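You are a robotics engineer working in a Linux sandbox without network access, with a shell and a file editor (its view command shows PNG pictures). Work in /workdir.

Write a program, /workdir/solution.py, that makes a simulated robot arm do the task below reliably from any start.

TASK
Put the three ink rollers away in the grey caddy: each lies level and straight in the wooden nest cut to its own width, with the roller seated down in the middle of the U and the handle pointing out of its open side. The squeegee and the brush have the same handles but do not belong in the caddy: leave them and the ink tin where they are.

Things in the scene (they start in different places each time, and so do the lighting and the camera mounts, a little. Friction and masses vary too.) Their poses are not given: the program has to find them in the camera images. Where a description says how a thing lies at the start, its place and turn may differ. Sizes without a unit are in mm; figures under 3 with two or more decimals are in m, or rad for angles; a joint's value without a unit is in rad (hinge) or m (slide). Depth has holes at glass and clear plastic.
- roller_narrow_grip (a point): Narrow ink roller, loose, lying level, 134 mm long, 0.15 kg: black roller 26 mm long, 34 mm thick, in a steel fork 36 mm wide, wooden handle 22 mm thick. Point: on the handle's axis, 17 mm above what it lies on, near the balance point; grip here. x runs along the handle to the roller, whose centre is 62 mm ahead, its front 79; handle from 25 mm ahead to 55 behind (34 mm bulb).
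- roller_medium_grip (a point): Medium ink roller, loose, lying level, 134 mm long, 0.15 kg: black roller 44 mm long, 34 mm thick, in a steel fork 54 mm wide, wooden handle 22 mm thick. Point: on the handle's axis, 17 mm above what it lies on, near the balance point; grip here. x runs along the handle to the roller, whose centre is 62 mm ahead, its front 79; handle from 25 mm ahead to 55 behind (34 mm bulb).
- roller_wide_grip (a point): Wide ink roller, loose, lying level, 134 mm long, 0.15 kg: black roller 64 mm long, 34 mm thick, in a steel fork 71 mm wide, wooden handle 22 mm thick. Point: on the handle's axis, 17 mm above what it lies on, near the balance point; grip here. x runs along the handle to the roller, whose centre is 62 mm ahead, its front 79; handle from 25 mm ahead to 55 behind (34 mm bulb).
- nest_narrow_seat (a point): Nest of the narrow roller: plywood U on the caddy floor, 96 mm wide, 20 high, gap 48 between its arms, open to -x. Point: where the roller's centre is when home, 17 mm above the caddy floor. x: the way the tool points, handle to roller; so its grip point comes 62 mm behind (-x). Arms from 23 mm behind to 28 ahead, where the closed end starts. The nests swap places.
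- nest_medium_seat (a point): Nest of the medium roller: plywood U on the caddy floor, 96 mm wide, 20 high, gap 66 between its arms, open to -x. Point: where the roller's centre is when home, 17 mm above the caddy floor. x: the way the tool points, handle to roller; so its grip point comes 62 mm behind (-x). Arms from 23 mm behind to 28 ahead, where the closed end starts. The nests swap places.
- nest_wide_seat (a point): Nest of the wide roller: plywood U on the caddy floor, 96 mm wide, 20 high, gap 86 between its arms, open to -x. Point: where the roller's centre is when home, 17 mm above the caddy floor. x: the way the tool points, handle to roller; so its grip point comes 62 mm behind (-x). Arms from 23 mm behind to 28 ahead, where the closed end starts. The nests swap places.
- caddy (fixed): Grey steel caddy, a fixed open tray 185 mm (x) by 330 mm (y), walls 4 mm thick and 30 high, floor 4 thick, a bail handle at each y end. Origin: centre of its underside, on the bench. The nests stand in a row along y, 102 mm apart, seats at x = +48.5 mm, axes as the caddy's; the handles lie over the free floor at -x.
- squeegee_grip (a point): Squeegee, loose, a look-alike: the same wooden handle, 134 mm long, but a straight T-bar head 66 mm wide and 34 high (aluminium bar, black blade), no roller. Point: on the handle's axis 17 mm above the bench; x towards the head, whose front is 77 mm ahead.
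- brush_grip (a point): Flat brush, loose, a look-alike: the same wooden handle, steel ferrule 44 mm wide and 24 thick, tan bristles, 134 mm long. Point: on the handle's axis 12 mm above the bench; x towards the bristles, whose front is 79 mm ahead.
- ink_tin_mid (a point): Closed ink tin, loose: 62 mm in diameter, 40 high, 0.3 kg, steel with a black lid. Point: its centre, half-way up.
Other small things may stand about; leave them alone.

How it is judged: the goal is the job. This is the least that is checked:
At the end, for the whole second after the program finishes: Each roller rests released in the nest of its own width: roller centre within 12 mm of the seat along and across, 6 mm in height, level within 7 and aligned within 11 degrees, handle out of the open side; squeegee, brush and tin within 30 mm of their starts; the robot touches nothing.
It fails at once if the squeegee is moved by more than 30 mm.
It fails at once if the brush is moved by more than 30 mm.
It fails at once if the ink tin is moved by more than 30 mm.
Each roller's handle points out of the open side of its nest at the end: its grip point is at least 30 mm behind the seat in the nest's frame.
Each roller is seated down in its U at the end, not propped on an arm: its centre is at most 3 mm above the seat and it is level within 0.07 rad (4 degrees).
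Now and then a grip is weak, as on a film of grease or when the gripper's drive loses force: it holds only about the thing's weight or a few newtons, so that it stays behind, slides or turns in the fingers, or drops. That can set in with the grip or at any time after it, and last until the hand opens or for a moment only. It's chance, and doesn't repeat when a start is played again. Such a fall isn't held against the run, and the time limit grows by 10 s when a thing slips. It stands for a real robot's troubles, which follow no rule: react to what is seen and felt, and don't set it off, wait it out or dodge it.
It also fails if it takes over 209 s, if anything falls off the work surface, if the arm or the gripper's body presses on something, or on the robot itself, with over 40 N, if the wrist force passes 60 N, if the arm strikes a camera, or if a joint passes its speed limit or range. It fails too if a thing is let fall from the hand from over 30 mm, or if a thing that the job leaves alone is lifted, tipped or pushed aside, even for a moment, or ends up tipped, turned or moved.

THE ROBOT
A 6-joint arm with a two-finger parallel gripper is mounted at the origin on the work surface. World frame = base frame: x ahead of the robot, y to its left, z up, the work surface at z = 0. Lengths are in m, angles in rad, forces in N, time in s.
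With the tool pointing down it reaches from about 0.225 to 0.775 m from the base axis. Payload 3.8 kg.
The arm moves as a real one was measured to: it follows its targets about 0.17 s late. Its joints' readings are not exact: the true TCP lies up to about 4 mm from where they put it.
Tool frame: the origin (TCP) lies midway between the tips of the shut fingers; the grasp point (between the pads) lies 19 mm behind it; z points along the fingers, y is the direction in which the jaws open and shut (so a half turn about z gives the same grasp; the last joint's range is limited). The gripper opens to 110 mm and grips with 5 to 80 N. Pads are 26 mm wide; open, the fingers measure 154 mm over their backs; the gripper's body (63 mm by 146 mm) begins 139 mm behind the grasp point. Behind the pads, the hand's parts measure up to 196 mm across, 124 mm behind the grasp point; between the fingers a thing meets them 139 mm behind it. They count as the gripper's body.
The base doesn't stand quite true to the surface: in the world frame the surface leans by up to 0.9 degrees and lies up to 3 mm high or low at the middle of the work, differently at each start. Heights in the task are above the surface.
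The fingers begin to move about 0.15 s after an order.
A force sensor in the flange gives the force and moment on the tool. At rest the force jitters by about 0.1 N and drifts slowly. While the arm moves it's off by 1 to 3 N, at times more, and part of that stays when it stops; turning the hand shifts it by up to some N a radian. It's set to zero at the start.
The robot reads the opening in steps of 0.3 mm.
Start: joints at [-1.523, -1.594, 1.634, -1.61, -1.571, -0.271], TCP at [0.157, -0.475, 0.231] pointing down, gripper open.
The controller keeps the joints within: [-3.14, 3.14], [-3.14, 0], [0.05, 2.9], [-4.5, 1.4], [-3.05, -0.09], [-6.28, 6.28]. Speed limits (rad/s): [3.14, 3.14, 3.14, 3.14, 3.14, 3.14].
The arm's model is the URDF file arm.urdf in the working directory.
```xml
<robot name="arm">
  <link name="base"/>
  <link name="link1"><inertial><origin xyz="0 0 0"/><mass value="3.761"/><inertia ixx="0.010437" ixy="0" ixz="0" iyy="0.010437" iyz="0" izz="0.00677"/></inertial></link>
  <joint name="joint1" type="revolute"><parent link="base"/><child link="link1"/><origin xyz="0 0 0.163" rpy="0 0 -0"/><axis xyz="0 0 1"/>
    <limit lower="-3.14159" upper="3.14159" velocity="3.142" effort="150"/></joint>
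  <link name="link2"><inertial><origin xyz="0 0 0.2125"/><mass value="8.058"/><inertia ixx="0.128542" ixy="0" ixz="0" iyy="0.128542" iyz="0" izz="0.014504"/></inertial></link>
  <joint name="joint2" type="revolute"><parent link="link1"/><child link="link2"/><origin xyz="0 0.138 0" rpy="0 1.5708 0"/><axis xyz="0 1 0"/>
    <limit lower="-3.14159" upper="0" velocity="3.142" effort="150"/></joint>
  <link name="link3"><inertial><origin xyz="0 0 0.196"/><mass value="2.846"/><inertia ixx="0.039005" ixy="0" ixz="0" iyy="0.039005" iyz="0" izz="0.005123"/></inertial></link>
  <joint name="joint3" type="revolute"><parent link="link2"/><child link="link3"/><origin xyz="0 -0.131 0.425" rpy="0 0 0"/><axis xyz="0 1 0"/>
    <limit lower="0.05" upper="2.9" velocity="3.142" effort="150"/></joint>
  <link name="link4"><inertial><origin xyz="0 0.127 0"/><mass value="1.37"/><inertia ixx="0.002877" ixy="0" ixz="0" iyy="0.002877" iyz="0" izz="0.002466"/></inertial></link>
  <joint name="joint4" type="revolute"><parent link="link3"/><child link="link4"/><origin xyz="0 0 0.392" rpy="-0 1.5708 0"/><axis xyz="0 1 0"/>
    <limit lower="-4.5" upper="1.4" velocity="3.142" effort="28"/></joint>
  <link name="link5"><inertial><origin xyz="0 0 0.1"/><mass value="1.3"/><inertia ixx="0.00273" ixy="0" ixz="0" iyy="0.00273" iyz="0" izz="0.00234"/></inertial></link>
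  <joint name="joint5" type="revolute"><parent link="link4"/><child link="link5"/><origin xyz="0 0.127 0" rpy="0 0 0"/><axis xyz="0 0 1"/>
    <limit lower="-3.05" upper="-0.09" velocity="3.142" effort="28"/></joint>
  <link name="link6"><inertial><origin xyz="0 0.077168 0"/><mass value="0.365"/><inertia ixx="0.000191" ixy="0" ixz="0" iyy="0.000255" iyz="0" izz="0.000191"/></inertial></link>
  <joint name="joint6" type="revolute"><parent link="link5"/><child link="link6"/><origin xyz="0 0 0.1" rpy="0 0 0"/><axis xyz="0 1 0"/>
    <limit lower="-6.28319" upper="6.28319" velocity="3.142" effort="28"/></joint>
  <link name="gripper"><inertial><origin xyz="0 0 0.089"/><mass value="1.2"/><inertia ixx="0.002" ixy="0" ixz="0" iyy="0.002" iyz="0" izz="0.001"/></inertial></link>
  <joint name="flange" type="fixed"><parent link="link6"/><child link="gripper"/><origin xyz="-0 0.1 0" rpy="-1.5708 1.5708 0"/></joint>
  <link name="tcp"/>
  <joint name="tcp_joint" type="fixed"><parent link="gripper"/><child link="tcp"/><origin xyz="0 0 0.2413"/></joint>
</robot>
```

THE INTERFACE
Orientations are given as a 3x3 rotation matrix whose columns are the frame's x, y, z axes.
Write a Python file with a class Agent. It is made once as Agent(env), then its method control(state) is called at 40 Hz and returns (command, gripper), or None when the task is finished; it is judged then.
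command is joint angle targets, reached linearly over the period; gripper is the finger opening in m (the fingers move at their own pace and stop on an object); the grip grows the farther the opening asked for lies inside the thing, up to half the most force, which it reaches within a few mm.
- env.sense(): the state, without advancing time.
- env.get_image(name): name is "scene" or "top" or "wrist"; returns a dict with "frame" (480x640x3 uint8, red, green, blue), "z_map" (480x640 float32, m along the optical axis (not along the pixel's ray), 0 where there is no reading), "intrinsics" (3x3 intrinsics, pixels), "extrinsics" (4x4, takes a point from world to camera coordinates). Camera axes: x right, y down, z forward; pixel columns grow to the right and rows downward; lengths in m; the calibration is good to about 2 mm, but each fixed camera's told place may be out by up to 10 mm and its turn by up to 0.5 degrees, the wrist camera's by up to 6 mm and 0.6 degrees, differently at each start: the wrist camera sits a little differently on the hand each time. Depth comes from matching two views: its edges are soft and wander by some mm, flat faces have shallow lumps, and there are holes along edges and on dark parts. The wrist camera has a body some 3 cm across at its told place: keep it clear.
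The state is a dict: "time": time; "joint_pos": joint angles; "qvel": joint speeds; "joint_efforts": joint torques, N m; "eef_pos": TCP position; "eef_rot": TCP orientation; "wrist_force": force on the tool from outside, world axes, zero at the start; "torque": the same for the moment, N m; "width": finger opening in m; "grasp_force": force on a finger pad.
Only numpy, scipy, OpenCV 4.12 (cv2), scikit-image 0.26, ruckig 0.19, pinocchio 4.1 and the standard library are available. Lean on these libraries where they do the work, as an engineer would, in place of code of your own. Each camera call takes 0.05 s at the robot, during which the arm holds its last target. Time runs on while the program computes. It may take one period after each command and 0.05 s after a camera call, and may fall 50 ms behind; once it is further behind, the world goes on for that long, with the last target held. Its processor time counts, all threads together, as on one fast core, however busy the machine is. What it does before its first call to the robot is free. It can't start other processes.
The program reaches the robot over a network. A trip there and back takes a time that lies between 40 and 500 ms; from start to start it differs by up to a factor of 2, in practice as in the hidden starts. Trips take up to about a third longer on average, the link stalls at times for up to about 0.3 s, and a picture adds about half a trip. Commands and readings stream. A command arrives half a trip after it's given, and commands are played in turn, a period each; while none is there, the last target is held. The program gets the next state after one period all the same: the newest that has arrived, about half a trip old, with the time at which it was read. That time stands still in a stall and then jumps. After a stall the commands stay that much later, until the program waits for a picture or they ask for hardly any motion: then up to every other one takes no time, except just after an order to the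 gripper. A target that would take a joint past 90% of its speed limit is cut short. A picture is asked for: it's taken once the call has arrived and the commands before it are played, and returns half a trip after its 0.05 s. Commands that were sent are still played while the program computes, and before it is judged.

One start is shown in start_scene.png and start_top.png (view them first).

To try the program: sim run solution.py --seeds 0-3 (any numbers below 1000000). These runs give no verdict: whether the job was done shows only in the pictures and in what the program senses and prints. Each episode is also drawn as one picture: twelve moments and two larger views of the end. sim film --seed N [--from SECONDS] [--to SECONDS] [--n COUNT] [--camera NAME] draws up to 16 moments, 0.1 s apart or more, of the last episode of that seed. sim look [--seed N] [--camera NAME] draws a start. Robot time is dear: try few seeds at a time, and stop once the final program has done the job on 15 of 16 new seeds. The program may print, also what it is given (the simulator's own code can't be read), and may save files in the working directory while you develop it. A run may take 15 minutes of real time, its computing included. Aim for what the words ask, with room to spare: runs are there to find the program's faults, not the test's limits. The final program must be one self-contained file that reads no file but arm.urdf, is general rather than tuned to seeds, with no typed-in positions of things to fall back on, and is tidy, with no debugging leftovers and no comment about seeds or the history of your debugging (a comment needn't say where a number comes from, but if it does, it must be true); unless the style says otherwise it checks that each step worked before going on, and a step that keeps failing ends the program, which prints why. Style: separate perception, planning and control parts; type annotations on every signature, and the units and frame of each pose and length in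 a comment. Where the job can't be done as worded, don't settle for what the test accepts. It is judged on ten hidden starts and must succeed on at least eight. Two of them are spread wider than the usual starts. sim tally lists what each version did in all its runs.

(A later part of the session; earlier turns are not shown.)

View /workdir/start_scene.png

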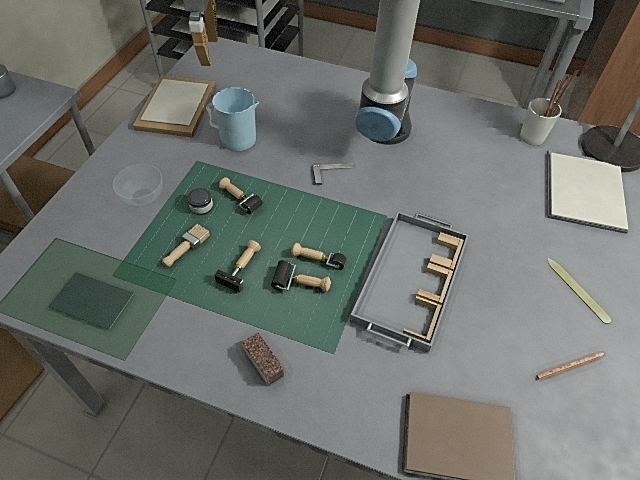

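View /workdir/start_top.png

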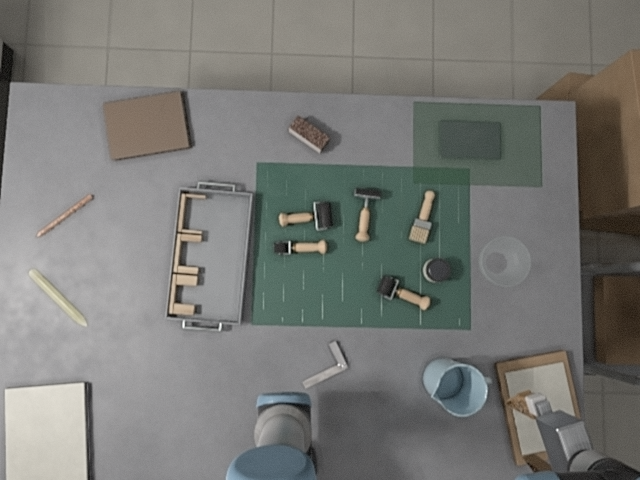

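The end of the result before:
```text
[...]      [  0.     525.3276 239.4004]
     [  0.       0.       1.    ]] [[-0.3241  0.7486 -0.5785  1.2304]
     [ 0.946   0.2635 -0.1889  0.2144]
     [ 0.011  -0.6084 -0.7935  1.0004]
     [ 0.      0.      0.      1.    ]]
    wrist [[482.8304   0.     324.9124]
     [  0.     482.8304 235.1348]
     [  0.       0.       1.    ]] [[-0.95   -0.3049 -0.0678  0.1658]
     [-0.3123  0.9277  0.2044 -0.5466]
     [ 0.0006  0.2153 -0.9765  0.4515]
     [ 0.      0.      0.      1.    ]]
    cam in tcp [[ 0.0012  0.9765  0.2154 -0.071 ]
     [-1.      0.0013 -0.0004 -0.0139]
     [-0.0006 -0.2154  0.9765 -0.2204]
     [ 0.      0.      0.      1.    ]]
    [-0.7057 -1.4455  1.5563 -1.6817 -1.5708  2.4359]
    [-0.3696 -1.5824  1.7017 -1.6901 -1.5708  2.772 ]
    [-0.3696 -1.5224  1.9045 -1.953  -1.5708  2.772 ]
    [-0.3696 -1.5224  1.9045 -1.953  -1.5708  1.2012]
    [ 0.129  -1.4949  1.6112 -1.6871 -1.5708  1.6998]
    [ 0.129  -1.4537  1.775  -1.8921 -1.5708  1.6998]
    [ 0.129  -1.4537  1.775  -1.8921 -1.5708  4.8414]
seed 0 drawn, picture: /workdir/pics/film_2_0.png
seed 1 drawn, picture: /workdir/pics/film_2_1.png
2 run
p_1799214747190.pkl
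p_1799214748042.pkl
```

```bash
cd /workdir; cat > v.py <<'E'
import pickle,sys,numpy as np,cv2,glob
D=pickle.load(open(sorted(glob.glob('data/p_*'))[int(sys.argv[1])],'rb'))
def hm(im):
    K=im['intrinsics'];T=np.linalg.inv(im['extrinsics']);z=im['z_map'];v,u=np.mgrid[:480,:640]
    P=np.stack([(u-K[0,2])/K[0,0]*z,(v-K[1,2])/K[1,1]*z,z],-1)@T[:3,:3].T+T[:3,3]
    h=cv2.applyColorMap(np.clip((P[...,2]+.01)/.06*255,0,255).astype(np.uint8),cv2.COLORMAP_TURBO);h[z==0]=0
    return np.vstack([im['frame'][...,::-1],h])
L=[hm(D['top']),hm(D['scene'])]+[hm(v[0]) for v in D['views']]
for k in range(3): cv2.imwrite(f'm{k}.png',np.hstack(L[3*k:3*k+3]))
E
python3 v.py 0
```

View /workdir/m0.png

View /workdir/m1.png

View /workdir/m2.png

View /workdir/pics/film_2_0.png

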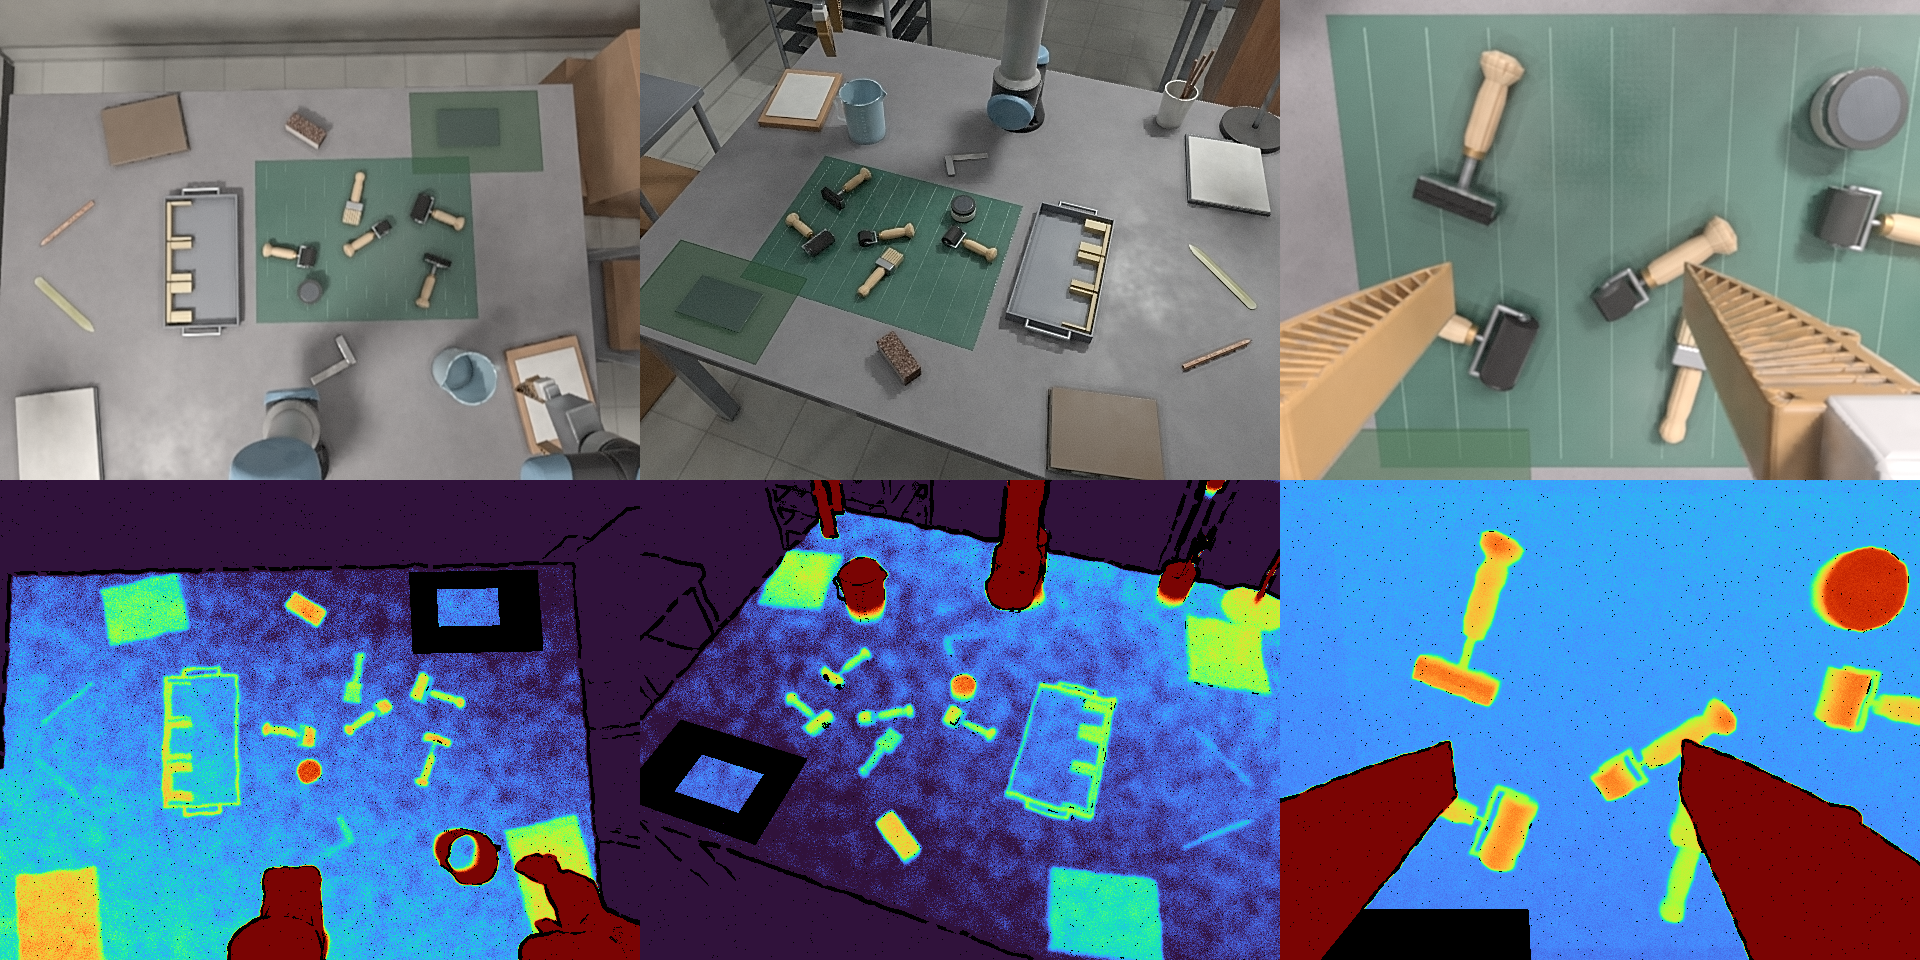

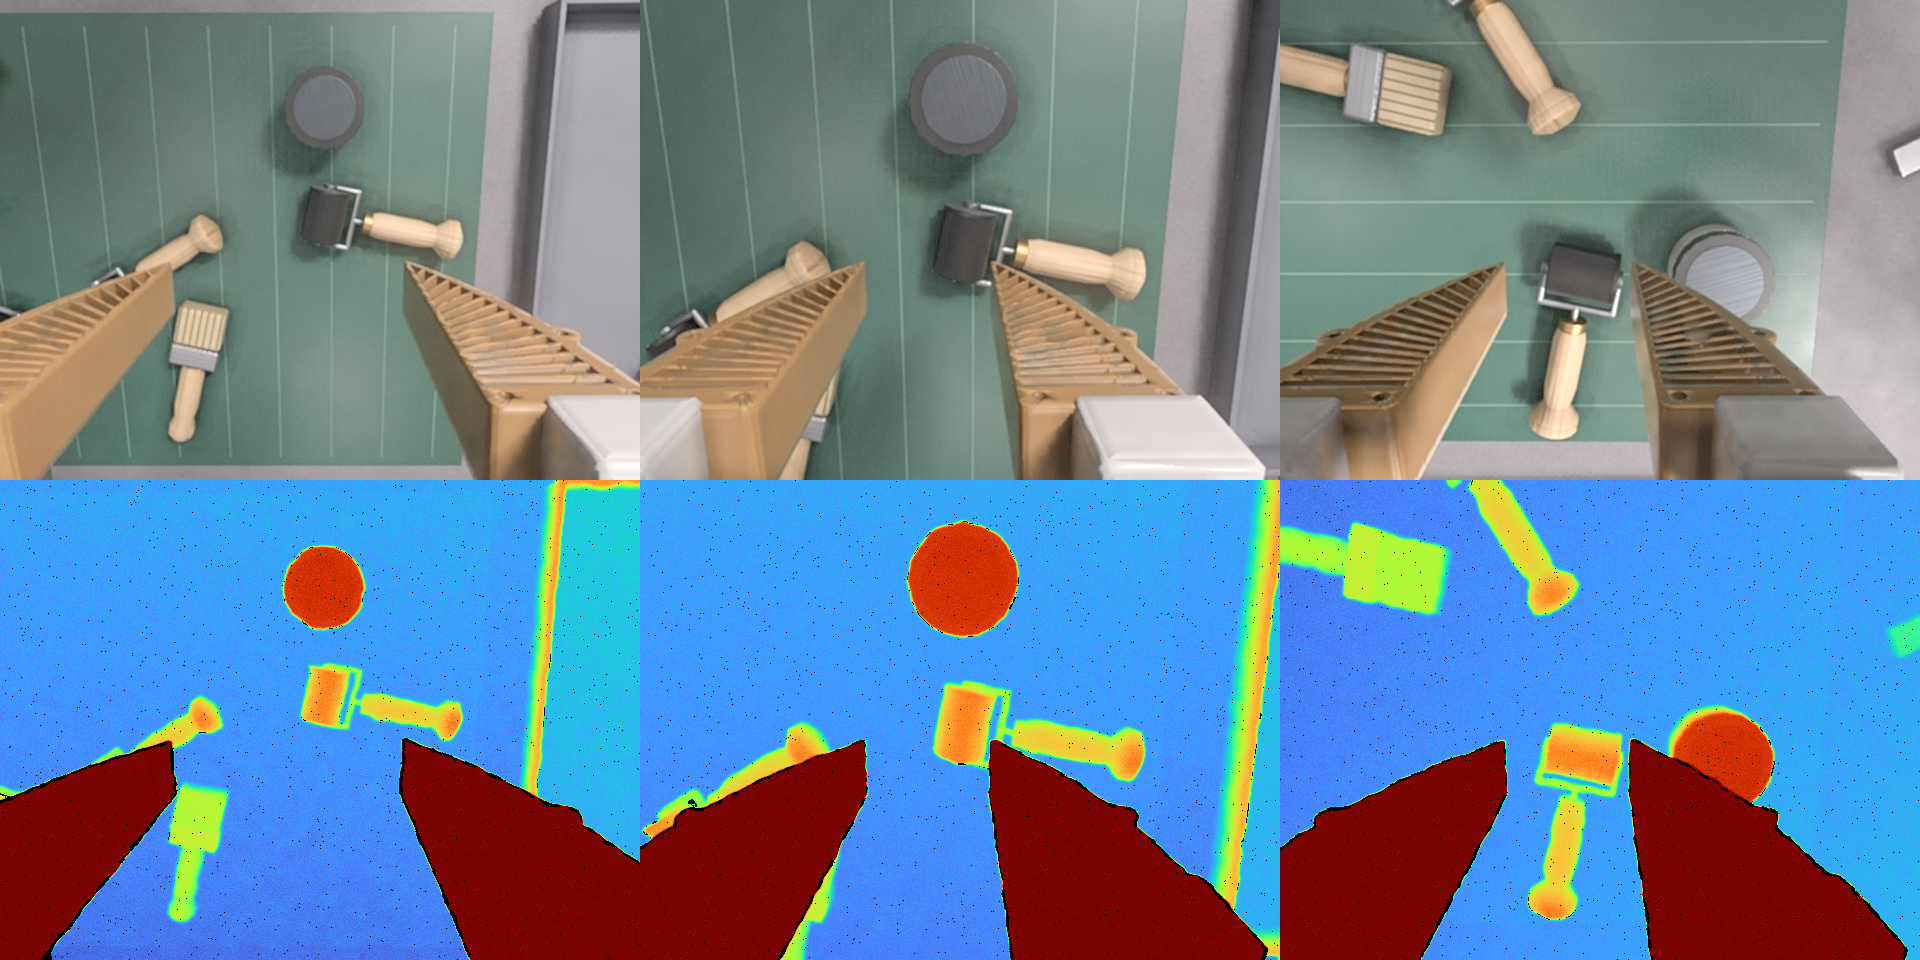

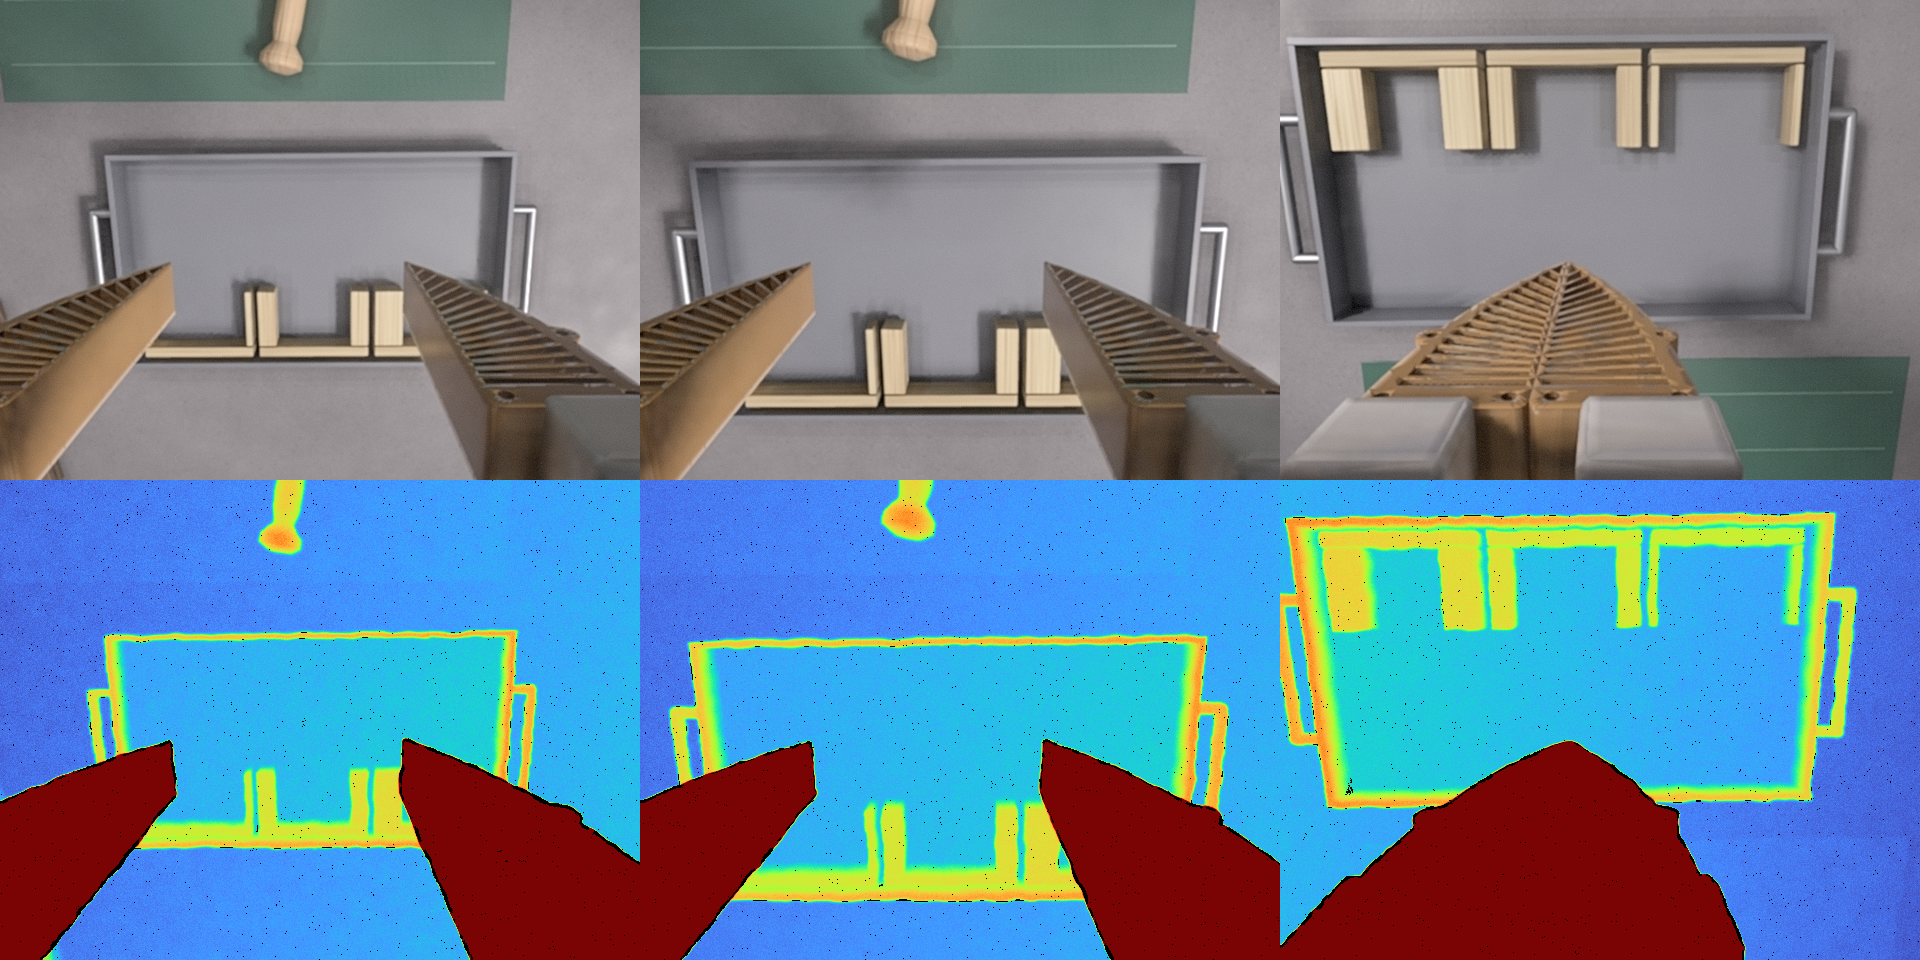

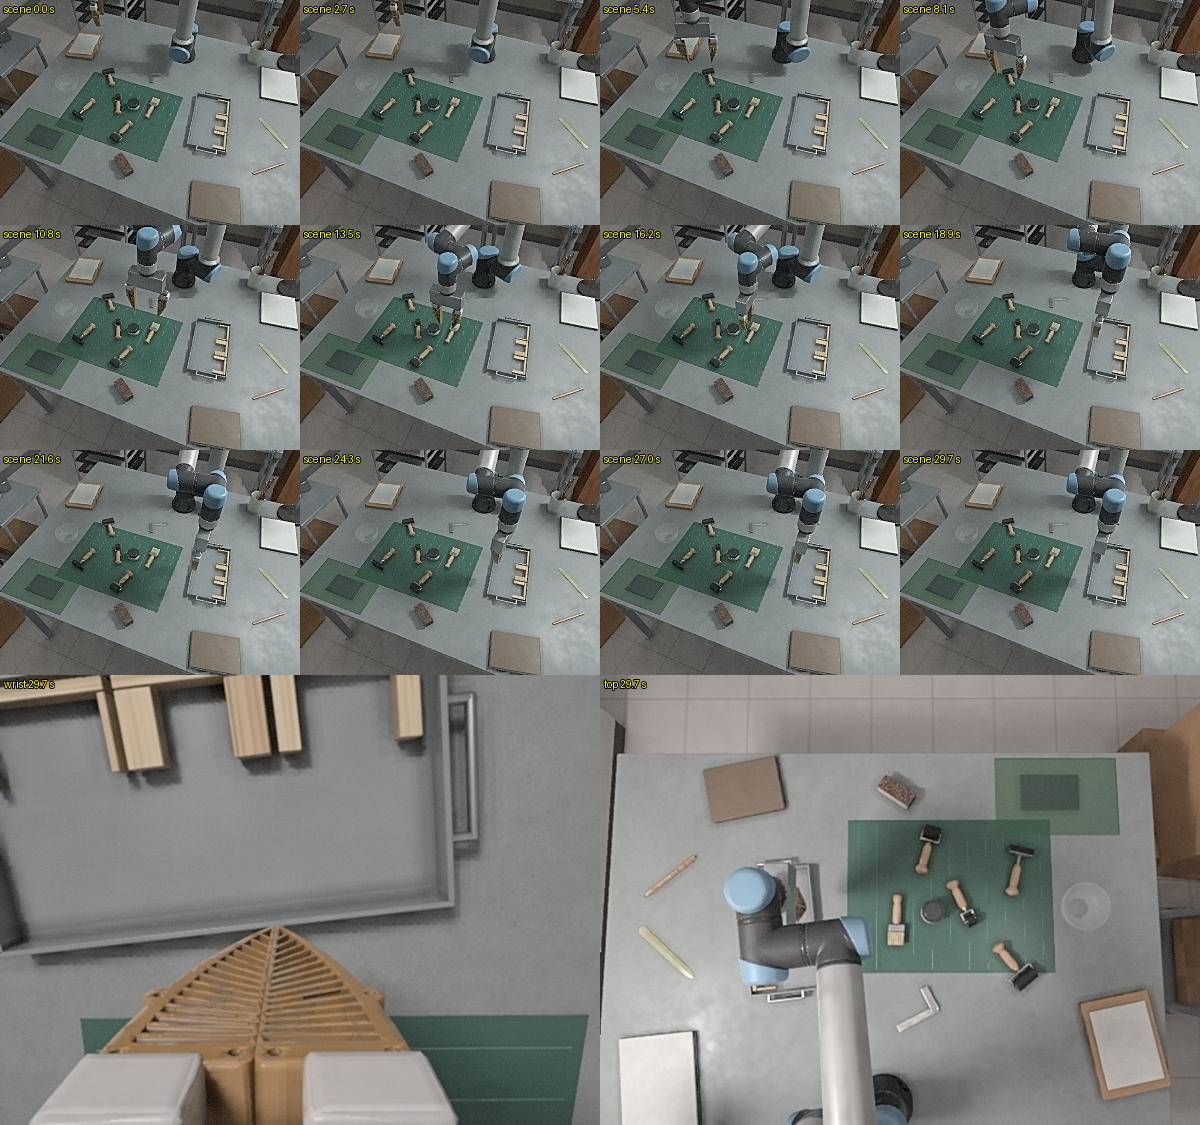

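```bash
cd /workdir; python3 -c "import matplotlib" ; cat > g.py <<'E'
import pickle,sys,numpy as np,cv2,glob
np.set_printoptions(precision=4,suppress=True,linewidth=150)
def cloud(im):
    K=im['intrinsics'];T=np.linalg.inv(im['extrinsics']);z=im['z_map'];v,u=np.mgrid[:480,:640]
    return np.stack([(u-K[0,2])/K[0,0]*z,(v-K[1,2])/K[1,1]*z,z],-1)@T[:3,:3].T+T[:3,3]
def plot(a,b,c,ra,rb,s=4):
    W=int((ra[1]-ra[0])*s);H=int((rb[1]-rb[0])*s);I=np.full((H,W,3),255,np.uint8)
    for g in range(-300,300,10):
        col=(200,200,200) if g else (0,0,255)
        cv2.line(I,(int((g-ra[0])*s),0),(int((g-ra[0])*s),H),col);cv2.line(I,(0,int((g-rb[0])*s)),(W,int((g-rb[0])*s)),col)
    u=((a*1e3-ra[0])*s).astype(int);v=((b*1e3-rb[0])*s).astype(int);k=(u>=0)&(u<W)&(v>=0)&(v<H)
    I[v[k],u[k]]=c[k][:,::-1];return I
if __name__=='__main__':
  rows=[]
  for f in sorted(glob.glob('data/p_*')):
    D=pickle.load(open(f,'rb'))
    im,st=D['views'][1]
    P=(cloud(im)-st['eef_pos'])@st['eef_rot'];k=(im['z_map']>0)&(P[...,2]<.03);p=P[k];c=im['frame'][k]//2
    rows.append(np.hstack([plot(p[:,1],p[:,2],c,(-100,100),(-110,20)),plot(p[:,0],p[:,2],c,(-40,40),(-110,20)),plot(p[:,1],p[:,0],c,(-100,100),(-65,65))]))
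    L=D['log'];t=np.array([l[0]['time'] for l in L]);print(t[:30],[ (v[1]['width']) for v in D['views']])
    q=np.array([l[0]['joint_pos'] for l in L[:-1]]);qc=np.array([l[1][0] for l in L[:-1]])
    for lag in range(5,25):print(lag,abs(q[lag:120,5]-qc[:120-lag,5]).max().round(3),end=';')
    for v in D['views']:print(v[1]['eef_pos'],v[1]['wrist_force'],v[1]['torque'])
  cv2.imwrite('m.png',np.vstack(rows))
E
python3 g.py
```

View /workdir/m.png

```text
[0.     2.4833 2.5083 2.5333 2.55   2.55   2.55   2.55   2.55   2.55   2.55   2.5583 2.5833 2.6083 2.6333 2.6583 2.6833 2.7083 2.7333 2.7583 2.7833
 2.9917 3.0167 3.0167 3.025  3.05   3.075  3.1    3.125  3.15  ] [0.109862, 0.109862, 0.059984, 0.059984, 0.109862, 0.109862, 0.000326]
5 1.108;6 1.071;7 1.034;8 0.996;9 0.958;10 0.919;11 0.881;12 0.842;13 0.803;14 0.764;15 0.724;16 0.685;17 0.646;18 0.606;19 0.567;20 0.528;21 0.489;22 0.45;23 0.411;24 0.374;[ 0.5  -0.25  0.2 ] [-9.3042  3.1529 -0.0835] [0.0171 0.0477 0.0025]
[ 0.5  -0.05  0.2 ] [-8.6601  2.7972  0.2542] [0.0169 0.0647 0.0153]
[ 0.5  -0.05  0.1 ] [-9.28    3.5032  1.6234] [0.0217 0.03   0.0109]
[ 0.5  -0.05  0.1 ] [-2.4649 -0.723   0.2007] [0.0222 0.0187 0.0466]
[0.5 0.2 0.2] [-1.211  -1.6208 -0.4338] [-0.0097  0.0206  0.0036]
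[0.5  0.2  0.12] [-1.5197 -0.4578  0.4438] [0.0101 0.0133 0.0257]
[0.5  0.2  0.12] [-5.1825 10.174  -0.4128] [ 0.0533  0.0278 -0.1305]
[0.     2.55   2.55   2.575  2.6    2.625  2.65   2.675  2.7    2.725  2.75   2.775  2.7833 2.7833 2.8083 2.8333 2.8583 2.8833 2.9083 2.9333 2.9583
 2.9833 3.0083 3.1667 3.1917 3.2167 3.2417 3.25   3.2667 3.2917] [0.109862, 0.109862, 0.059984, 0.059984, 0.109862, 0.109862, 0.000326]
5 1.091;6 1.056;7 1.02;8 0.984;9 0.948;10 0.911;11 0.874;12 0.837;13 0.8;14 0.762;15 0.724;16 0.685;17 0.647;18 0.608;19 0.569;20 0.53;21 0.493;22 0.456;23 0.418;24 0.38;[ 0.5  -0.25  0.2 ] [  5.1868 -12.209   -0.315 ] [-0.4077 -0.1648 -0.0807]
[ 0.5  -0.05  0.2 ] [  5.6498 -13.5381   0.008 ] [-0.4464 -0.1685 -0.0743]
[ 0.5  -0.05  0.1 ] [  6.6757 -12.1746   0.4199] [-0.4184 -0.2051 -0.0816]
[ 0.5  -0.05  0.1 ] [ 2.1098 -0.3331  0.5043] [ 0.019  -0.0582 -0.0079]
[0.5 0.2 0.2] [ 2.6768 -1.3251 -0.5566] [-0.0281 -0.0937 -0.0028]
[0.5  0.2  0.12] [ 2.1257 -0.4425  0.3963] [-0.0233 -0.0533 -0.0055]
[0.5  0.2  0.12] [ -5.5569 -15.5537  -0.2909] [-0.516   0.1909 -0.1656]
Traceback (most recent call last):
  File "<string>", line 1, in <module>
    import matplotlib
ModuleNotFoundError: No module named 'matplotlib'
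```

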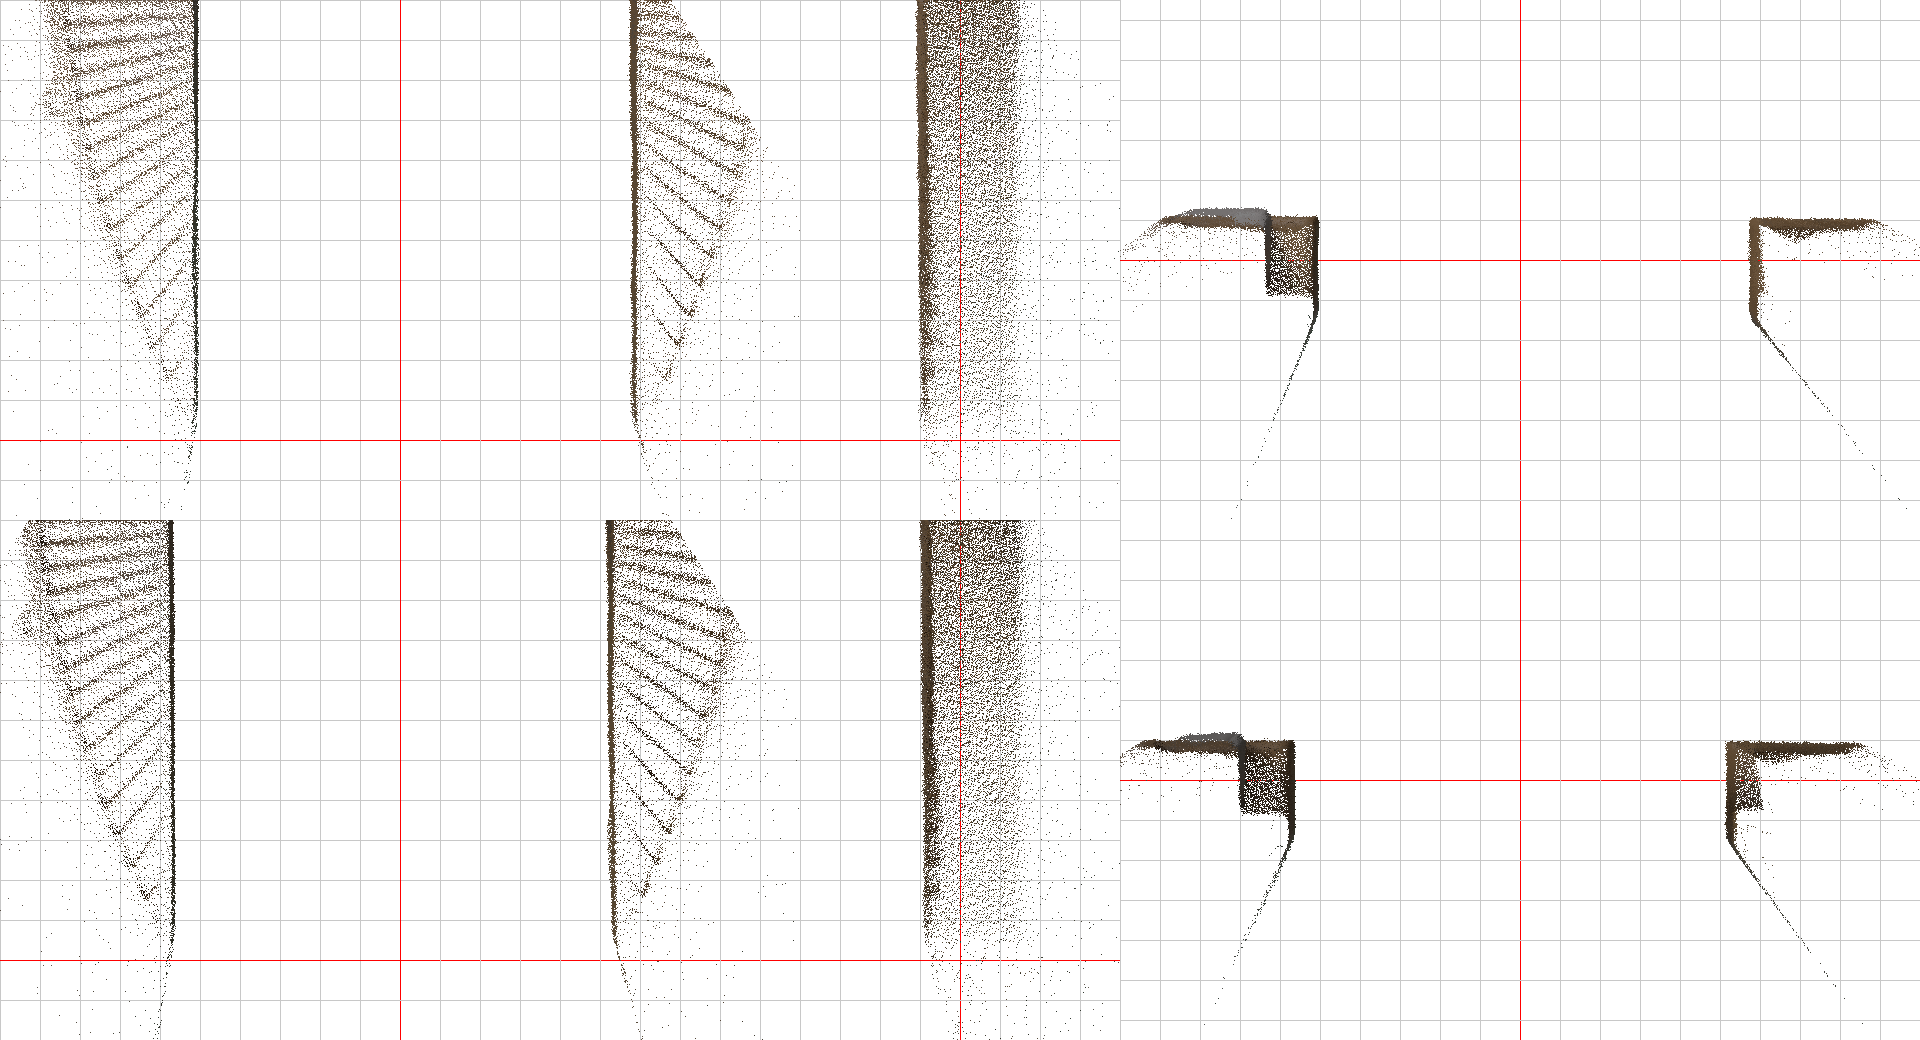

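```bash
cd /workdir; cat > g2.py <<'E'
from g import *
F=sorted(glob.glob('data/p_*'))
D=pickle.load(open(F[0],'rb'))
rows=[]
for vi,a,b in [(3,(272,420),(300,270)),(2,(490,272),(330,243)),(0,(222,68),(176,200)),(1,(181,432),(203,320)),(0,(438,237),(335,297))]:
    im,st=D['views'][vi];P=cloud(im);ok=(im['z_map']>.26)
    g=P[ok&(P[...,2]<.008)];c=np.linalg.lstsq(np.c_[g[:,:2],np.ones(len(g))],g[:,2],rcond=None)[0]
    for _ in range(3):
        g=g[abs(g[:,2]-np.c_[g[:,:2],np.ones(len(g))]@c)<.0015];c=np.linalg.lstsq(np.c_[g[:,:2],np.ones(len(g))],g[:,2],rcond=None)[0]
    A=P[a[1],a[0]];B=P[b[1],b[0]];x=(B-A)[:2];x/=np.linalg.norm(x);p=P[ok];col=im['frame'][ok]
    h=p[:,2]-np.c_[p[:,:2],np.ones(len(p))]@c;d=p[:,:2]-A[:2];u=d@x;v=d@np.array([-x[1],x[0]])
    k=(h>.004)&(abs(v)<.045);w=k&(col[:,0].astype(int)-col[:,2]>25)&(abs(v)<.02)&(u>-.03)
    u=u-np.percentile(u[w],.5)-.055
    rows.append(np.hstack([plot(u[k],v[k],(col[k]*.7).astype(np.uint8),(-65,90),(-42,42),5),plot(u[k],-h[k],(col[k]*.7).astype(np.uint8),(-65,90),(-60,24),5)]))
cv2.imwrite('m.png',np.vstack(rows))
for f in F:
    D=pickle.load(open(f,'rb'));L=D['log'];t=np.array([l[0]['time'] for l in L])
    q=np.array([l[0]['joint_pos'] for l in L[:-1]]);qc=np.array([l[1][0] for l in L[:-1]])
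    print(np.argmax(q[:,5]>1)-np.argmax(qc[:,5]>1))
E
python3 g2.py
```

View /workdir/m.png

```text
33
30
```

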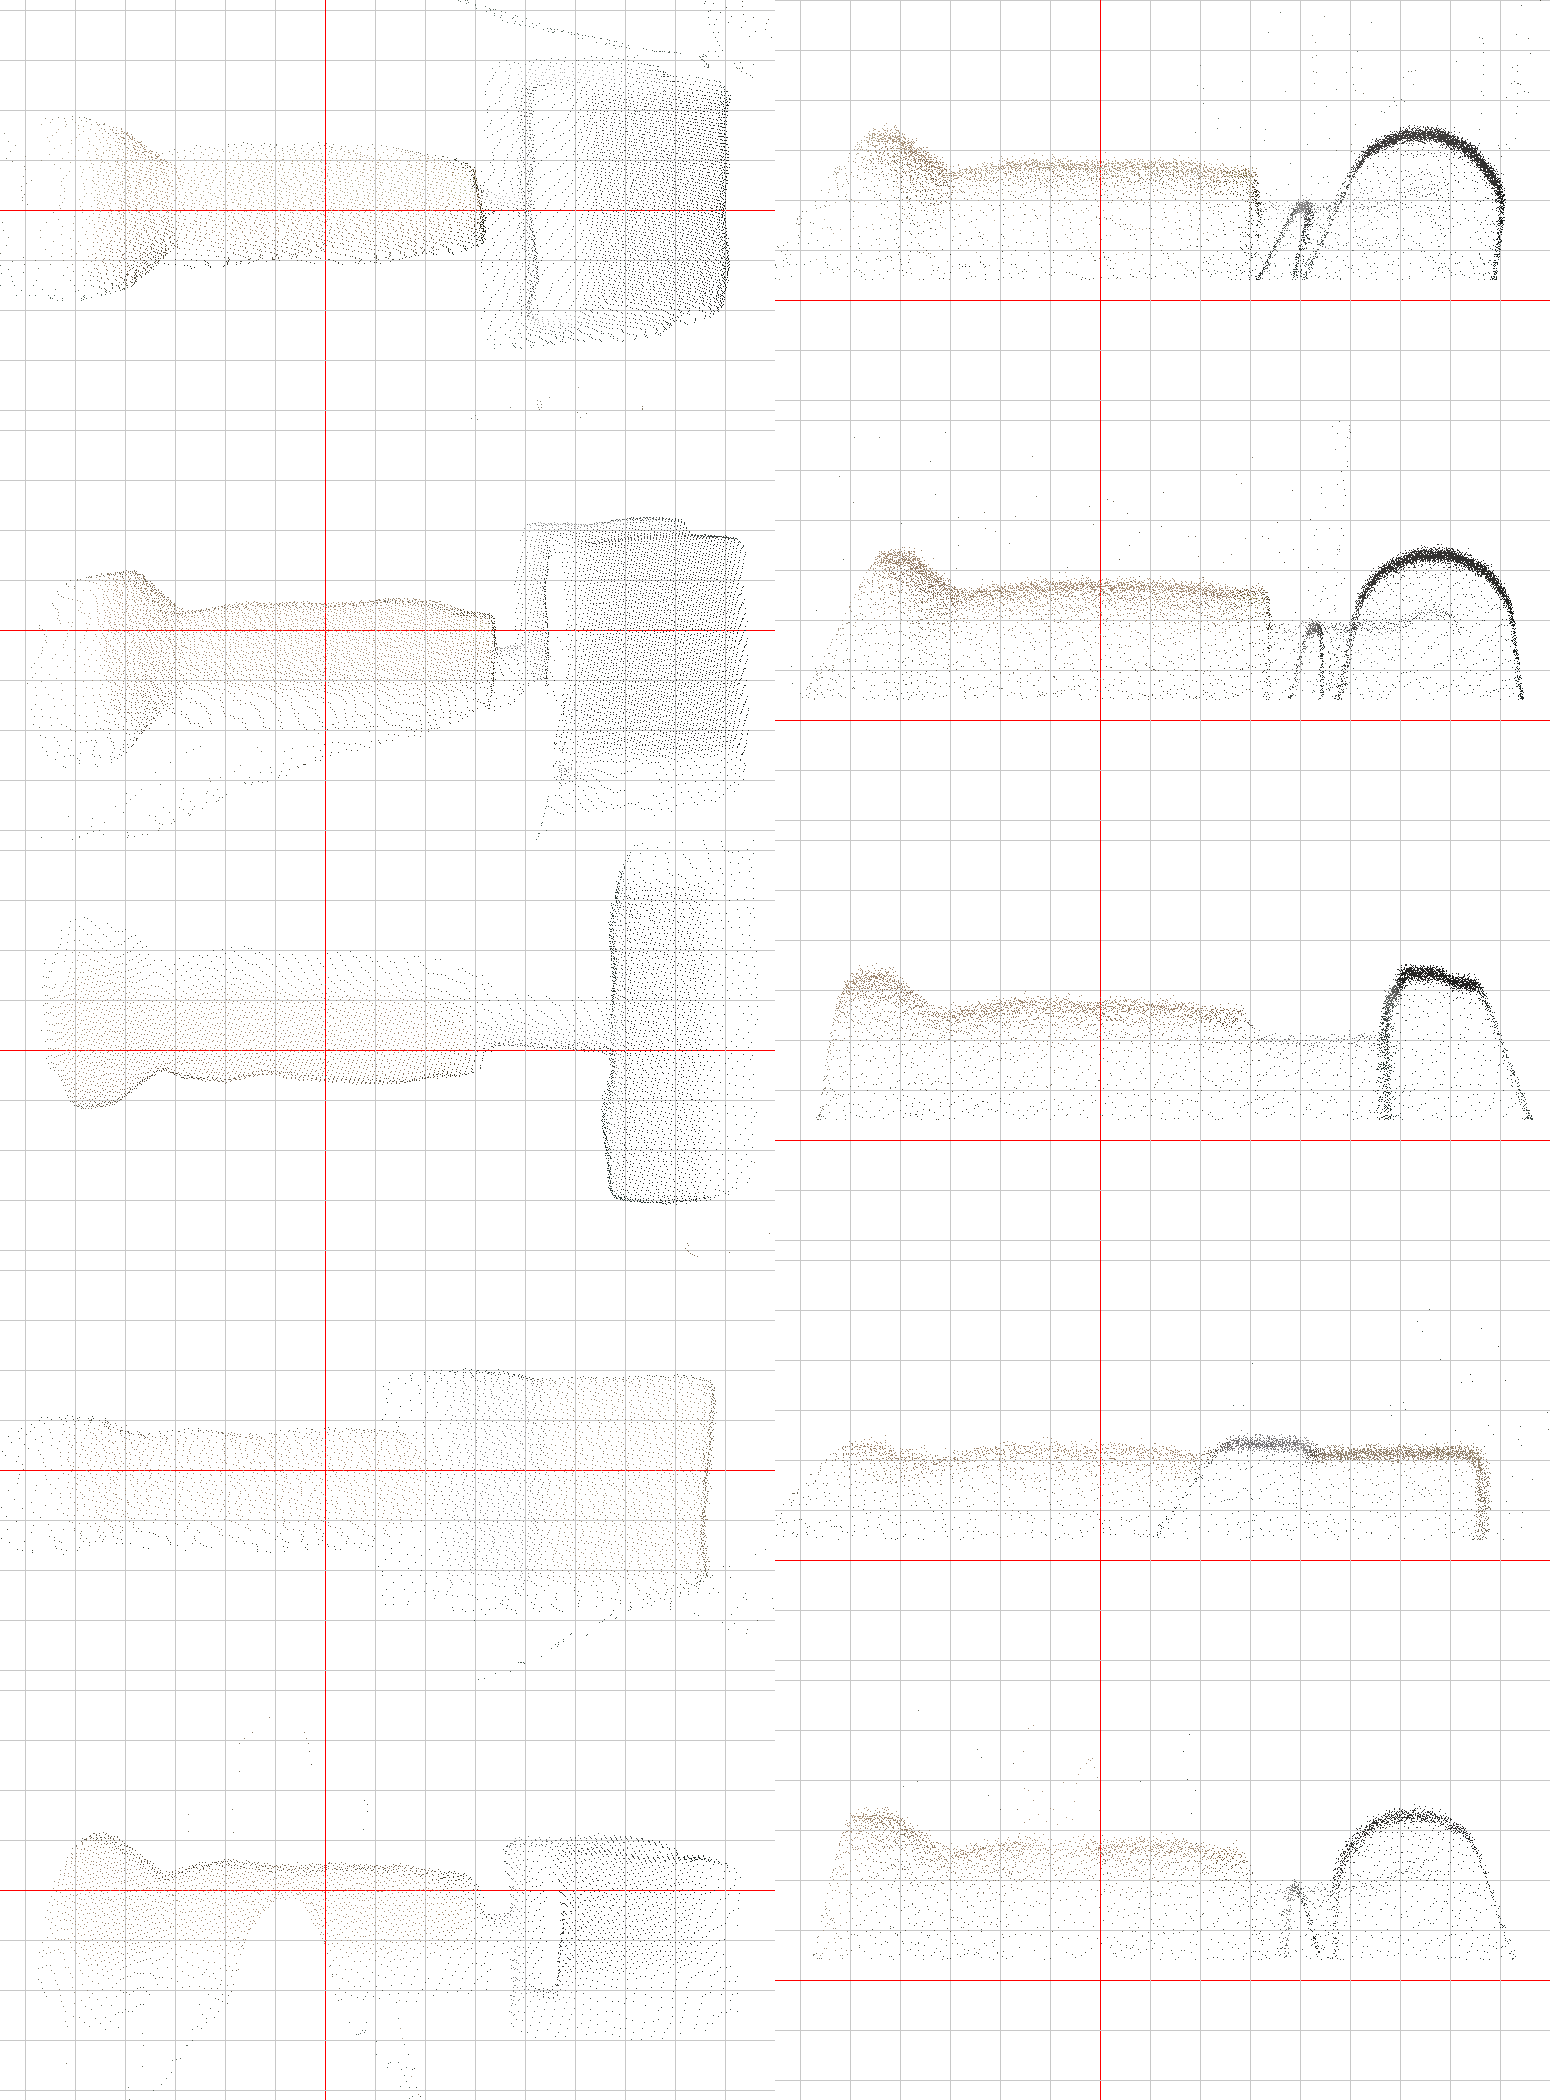

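```bash
cd /workdir; cat > probe2.py <<'E'
import numpy as np, pickle, time
src=open('probe.py').read(); exec(src)
Base=Agent
class Agent(Base):
    def to(s,p,yaw,w,T=None):
        x=np.array([np.cos(yaw),np.sin(yaw),0]);z=np.array([0,0,-1.]);R=np.c_[x,np.cross(z,x),z]
        q=s.ik(np.array(p),R,s.q); yield from s.go(q,T or max(1.5,abs(q-s.q).max()*1.2),w); s.R=R
    def run(s):
        st=s.st; s.q=np.array(st['joint_pos']); D={'st':st,'views':[]}
        for c in('top','wrist'): D[c]=s.env.get_image(c)
        def shot(): im=s.env.get_image('wrist'); D['views'].append((im,s.env.sense()))
        yield from s.to((.5,-.2,.2),-1.57,.11); shot()
        yield from s.to((.5,.14,.19),-1.57,.11); shot()
        yield from s.to((.42,.45,.1),-1.57,.11); shot()
        yield from s.to((.42,.45,.015),-1.57,.04); shot()
        for i in range(10): yield s.q,.04
        f0=s.st['wrist_force'][2]; z=.015; tr=[]
        while z>-.015:
            z-=.0015/40; s.q=s.ik(np.array((.42,.45,z)),s.R,s.q); yield s.q,.04
            f=s.st['wrist_force'][2]-f0; tr.append((s.st['eef_pos'][2],f))
            if f>3: break
        for i in range(40):
            yield s.q,.04; tr.append((s.st['eef_pos'][2],s.st['wrist_force'][2]-f0))
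        D['touch']=np.array(tr); print(z,D['touch'][-60::5].T)
        yield from s.to((.42,.45,.1),-1.57,.11)
        D['log']=s.log
        pickle.dump(D,open('data/t_%d.pkl'%(time.time()*1000),'wb'))
E
sim run probe2.py --seeds 2-5
```

```text
seed 2: ran (27.14 s)
  peaks (forces smoothed over 0.04 s; joint_speed as a share of its limit): {'wrist_N': 13.99, 'joint_speed': 0.49}
  printed:
    0.0036750000000001027 [[ 0.0055  0.0054  0.0054  0.0053  0.0051  0.005   0.0049  0.0048  0.0047  0.0046  0.0046  0.0045]
     [ 0.6044  0.7364  1.0656  1.5403  4.4103  6.0156  7.1397  8.2219 10.0029 11.9162 13.1848 13.0619]]
seed 3: ran (29.96 s)
  peaks (forces smoothed over 0.04 s; joint_speed as a share of its limit): {'wrist_N': 10.9, 'joint_speed': 0.49}
  printed:
    -0.0019124999999999058 [[-0.0003 -0.0003 -0.0004 -0.0005 -0.0007 -0.0008 -0.0009 -0.001  -0.0012 -0.0012 -0.0012 -0.0012]
     [ 0.8553  0.8977  1.3863  2.0254  3.1675  4.4972  5.5315  7.4945  9.4627 10.0287 10.2276 10.358 ]]
seed 4: ran (26.27 s)
  peaks (forces smoothed over 0.04 s; joint_speed as a share of its limit): {'wrist_N': 9.61, 'joint_speed': 0.48}
  printed:
    0.002662500000000097 [[ 0.0044  0.0041  0.004   0.0039  0.0037  0.0036  0.0035  0.0034  0.0033  0.0033  0.0033  0.0033]
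     [-0.0398  0.5234  1.8011  2.1112  3.3594  5.3245  6.9254  8.1177  9.5327  9.4382  9.644   9.8992]]
seed 5: ran (25.02 s, 0.07 s of it while the program computed)
  peaks (forces smoothed over 0.04 s; joint_speed as a share of its limit): {'wrist_N': 10.49, 'joint_speed': 0.49}
  printed:
    0.0052875000000001116 [[ 0.0069  0.0068  0.0066  0.0065  0.0064  0.0063  0.0062  0.0061  0.006   0.006   0.006   0.006 ]
     [ 0.0114  0.4515  0.744   2.2545  3.2966  4.7259  5.9887  7.2731  8.6036  9.6841  9.7305 10.0543]]
seed 2 drawn, picture: /workdir/pics/film_6_2.png
seed 3 drawn, picture: /workdir/pics/film_6_3.png
seed 4 drawn, picture: /workdir/pics/film_6_4.png
seed 5 drawn, picture: /workdir/pics/film_6_5.png
4 run
```

```bash
cd /workdir; cat > g3.py <<'E'
from g import *
def plane(g):
    c=np.array([0,0,np.median(g[:,2])])
    for t in(.008,.004,.002,.0015):
        h=g[abs(g[:,2]-np.c_[g[:,:2],np.ones(len(g))]@c)<t];c=np.linalg.lstsq(np.c_[h[:,:2],np.ones(len(h))],h[:,2],rcond=None)[0]
    return c
for f in sorted(glob.glob('data/t_*')):
    D=pickle.load(open(f,'rb'));tr=D['touch'];k=tr[:,1]>2.5;c=np.polyfit(tr[k,1],tr[k,0],1);zt=c[1]
    im,st=D['views'][2];P=cloud(im);k=(im['z_map']>.27)&(np.hypot(P[...,0]-.42,P[...,1]-.45)<.06);zs=plane(P[k])@[.42,.45,1]
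    print('touch',zt.round(4),'seen',zs.round(4),'diff',(zs-zt).round(4))
    for im,st in [(D['wrist'],D['st'])]+D['views'][:3]:
        P=(cloud(im)-st['eef_pos'])@st['eef_rot'];p=P[(im['z_map']>0)&(P[...,2]<.02)];o=[]
        for s in(-1,1):
            q=p[(p[:,1]*s>.04)&(p[:,2]>-.08)]
            a=q[(abs(q[:,0])<.005)&(q[:,2]<-.015)&(q[:,2]>-.06)];yi=np.median(a[:,1])
            t=(q[:,1]-yi)*s
            xs=np.median(q[(t>.003)&(t<.012)&(q[:,2]<-.035)&(q[:,2]>-.07),0])
            side=(abs(q[:,0]-xs)<.0015)&(q[:,2]>-.065)&(q[:,2]<-.02)
            # virtual apex of the wedge
            ap=np.percentile(q[side,2]+t[side]/.33,97)
            inner=(abs(t)<.001)&(abs(q[:,0]-xs-.013)<.008)
            zi=np.percentile(q[inner&(q[:,2]>-.03),2],96)
            o+=[yi-s*st['width']/2,xs,ap,zi]
        o=np.array(o)*1e3;print('  ',o.round(1),'apex',((o[2]+o[6])/2+(zs-zt)*1e3).round(1),'inner',((o[3]+o[7])/2+(zs-zt)*1e3).round(1))
E
python3 g3.py
```

```text
touch 0.0066 seen 0.0037 diff -0.0029
   [ -1.5 -15.7  26.3  -0.4  -2.1 -16.3  27.   -2.6] apex 23.8 inner -4.4
   [ -1.7 -15.6  25.4  -2.5  -2.  -16.1  28.   -2.6] apex 23.8 inner -5.5
   [ -1.7 -15.6  26.1  -1.8  -1.9 -16.2  26.8  -2.5] apex 23.6 inner -5.1
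   [ -1.8 -15.5  26.5  -1.3  -1.9 -16.1  28.6  -2.3] apex 24.6 inner -4.7
touch 0.0053 seen 0.0042 diff -0.0012
   [-1.  -6.7 24.7 -5.8 -1.5 -7.4 26.2 -2.2] apex 24.3 inner -5.2
   [-1.1 -6.8 24.  -5.2 -1.5 -7.5 25.9 -3.5] apex 23.8 inner -5.5
   [-1.  -6.8 24.4 -5.2 -1.5 -7.3 26.7 -3.2] apex 24.4 inner -5.4
   [-1.1 -6.8 25.1 -4.4 -1.5 -7.3 27.5 -3.3] apex 25.2 inner -5.0
touch 0.004 seen -0.0012 diff -0.0051
   [  0.  -13.1  27.6  -1.3  -0.5 -12.6  28.7  -0.6] apex 23.0 inner -6.1
   [ -0.1 -13.2  28.6   1.8  -0.5 -12.5  29.5  -0.9] apex 23.9 inner -4.7
   [ -0.1 -13.   29.2  -1.2  -0.4 -12.4  28.   -0.4] apex 23.4 inner -6.0
   [  0.  -13.1  29.4   1.6  -0.5 -12.4  29.3  -0. ] apex 24.2 inner -4.4
touch -0.0005 seen 0.0019 diff 0.0024
   [ -0.  -11.8  21.1  -5.   -0.7 -11.5  22.5  -7.9] apex 24.2 inner -4.0
   [ -0.3 -11.7  20.8  -4.4  -0.6 -11.4  23.2  -7.8] apex 24.4 inner -3.7
   [ -0.1 -11.8  21.4  -5.3  -0.6 -11.4  21.9  -8. ] apex 24.1 inner -4.2
   [ -0.1 -11.7  22.5  -4.2  -0.6 -11.3  23.2  -7.3] apex 25.3 inner -3.3
```

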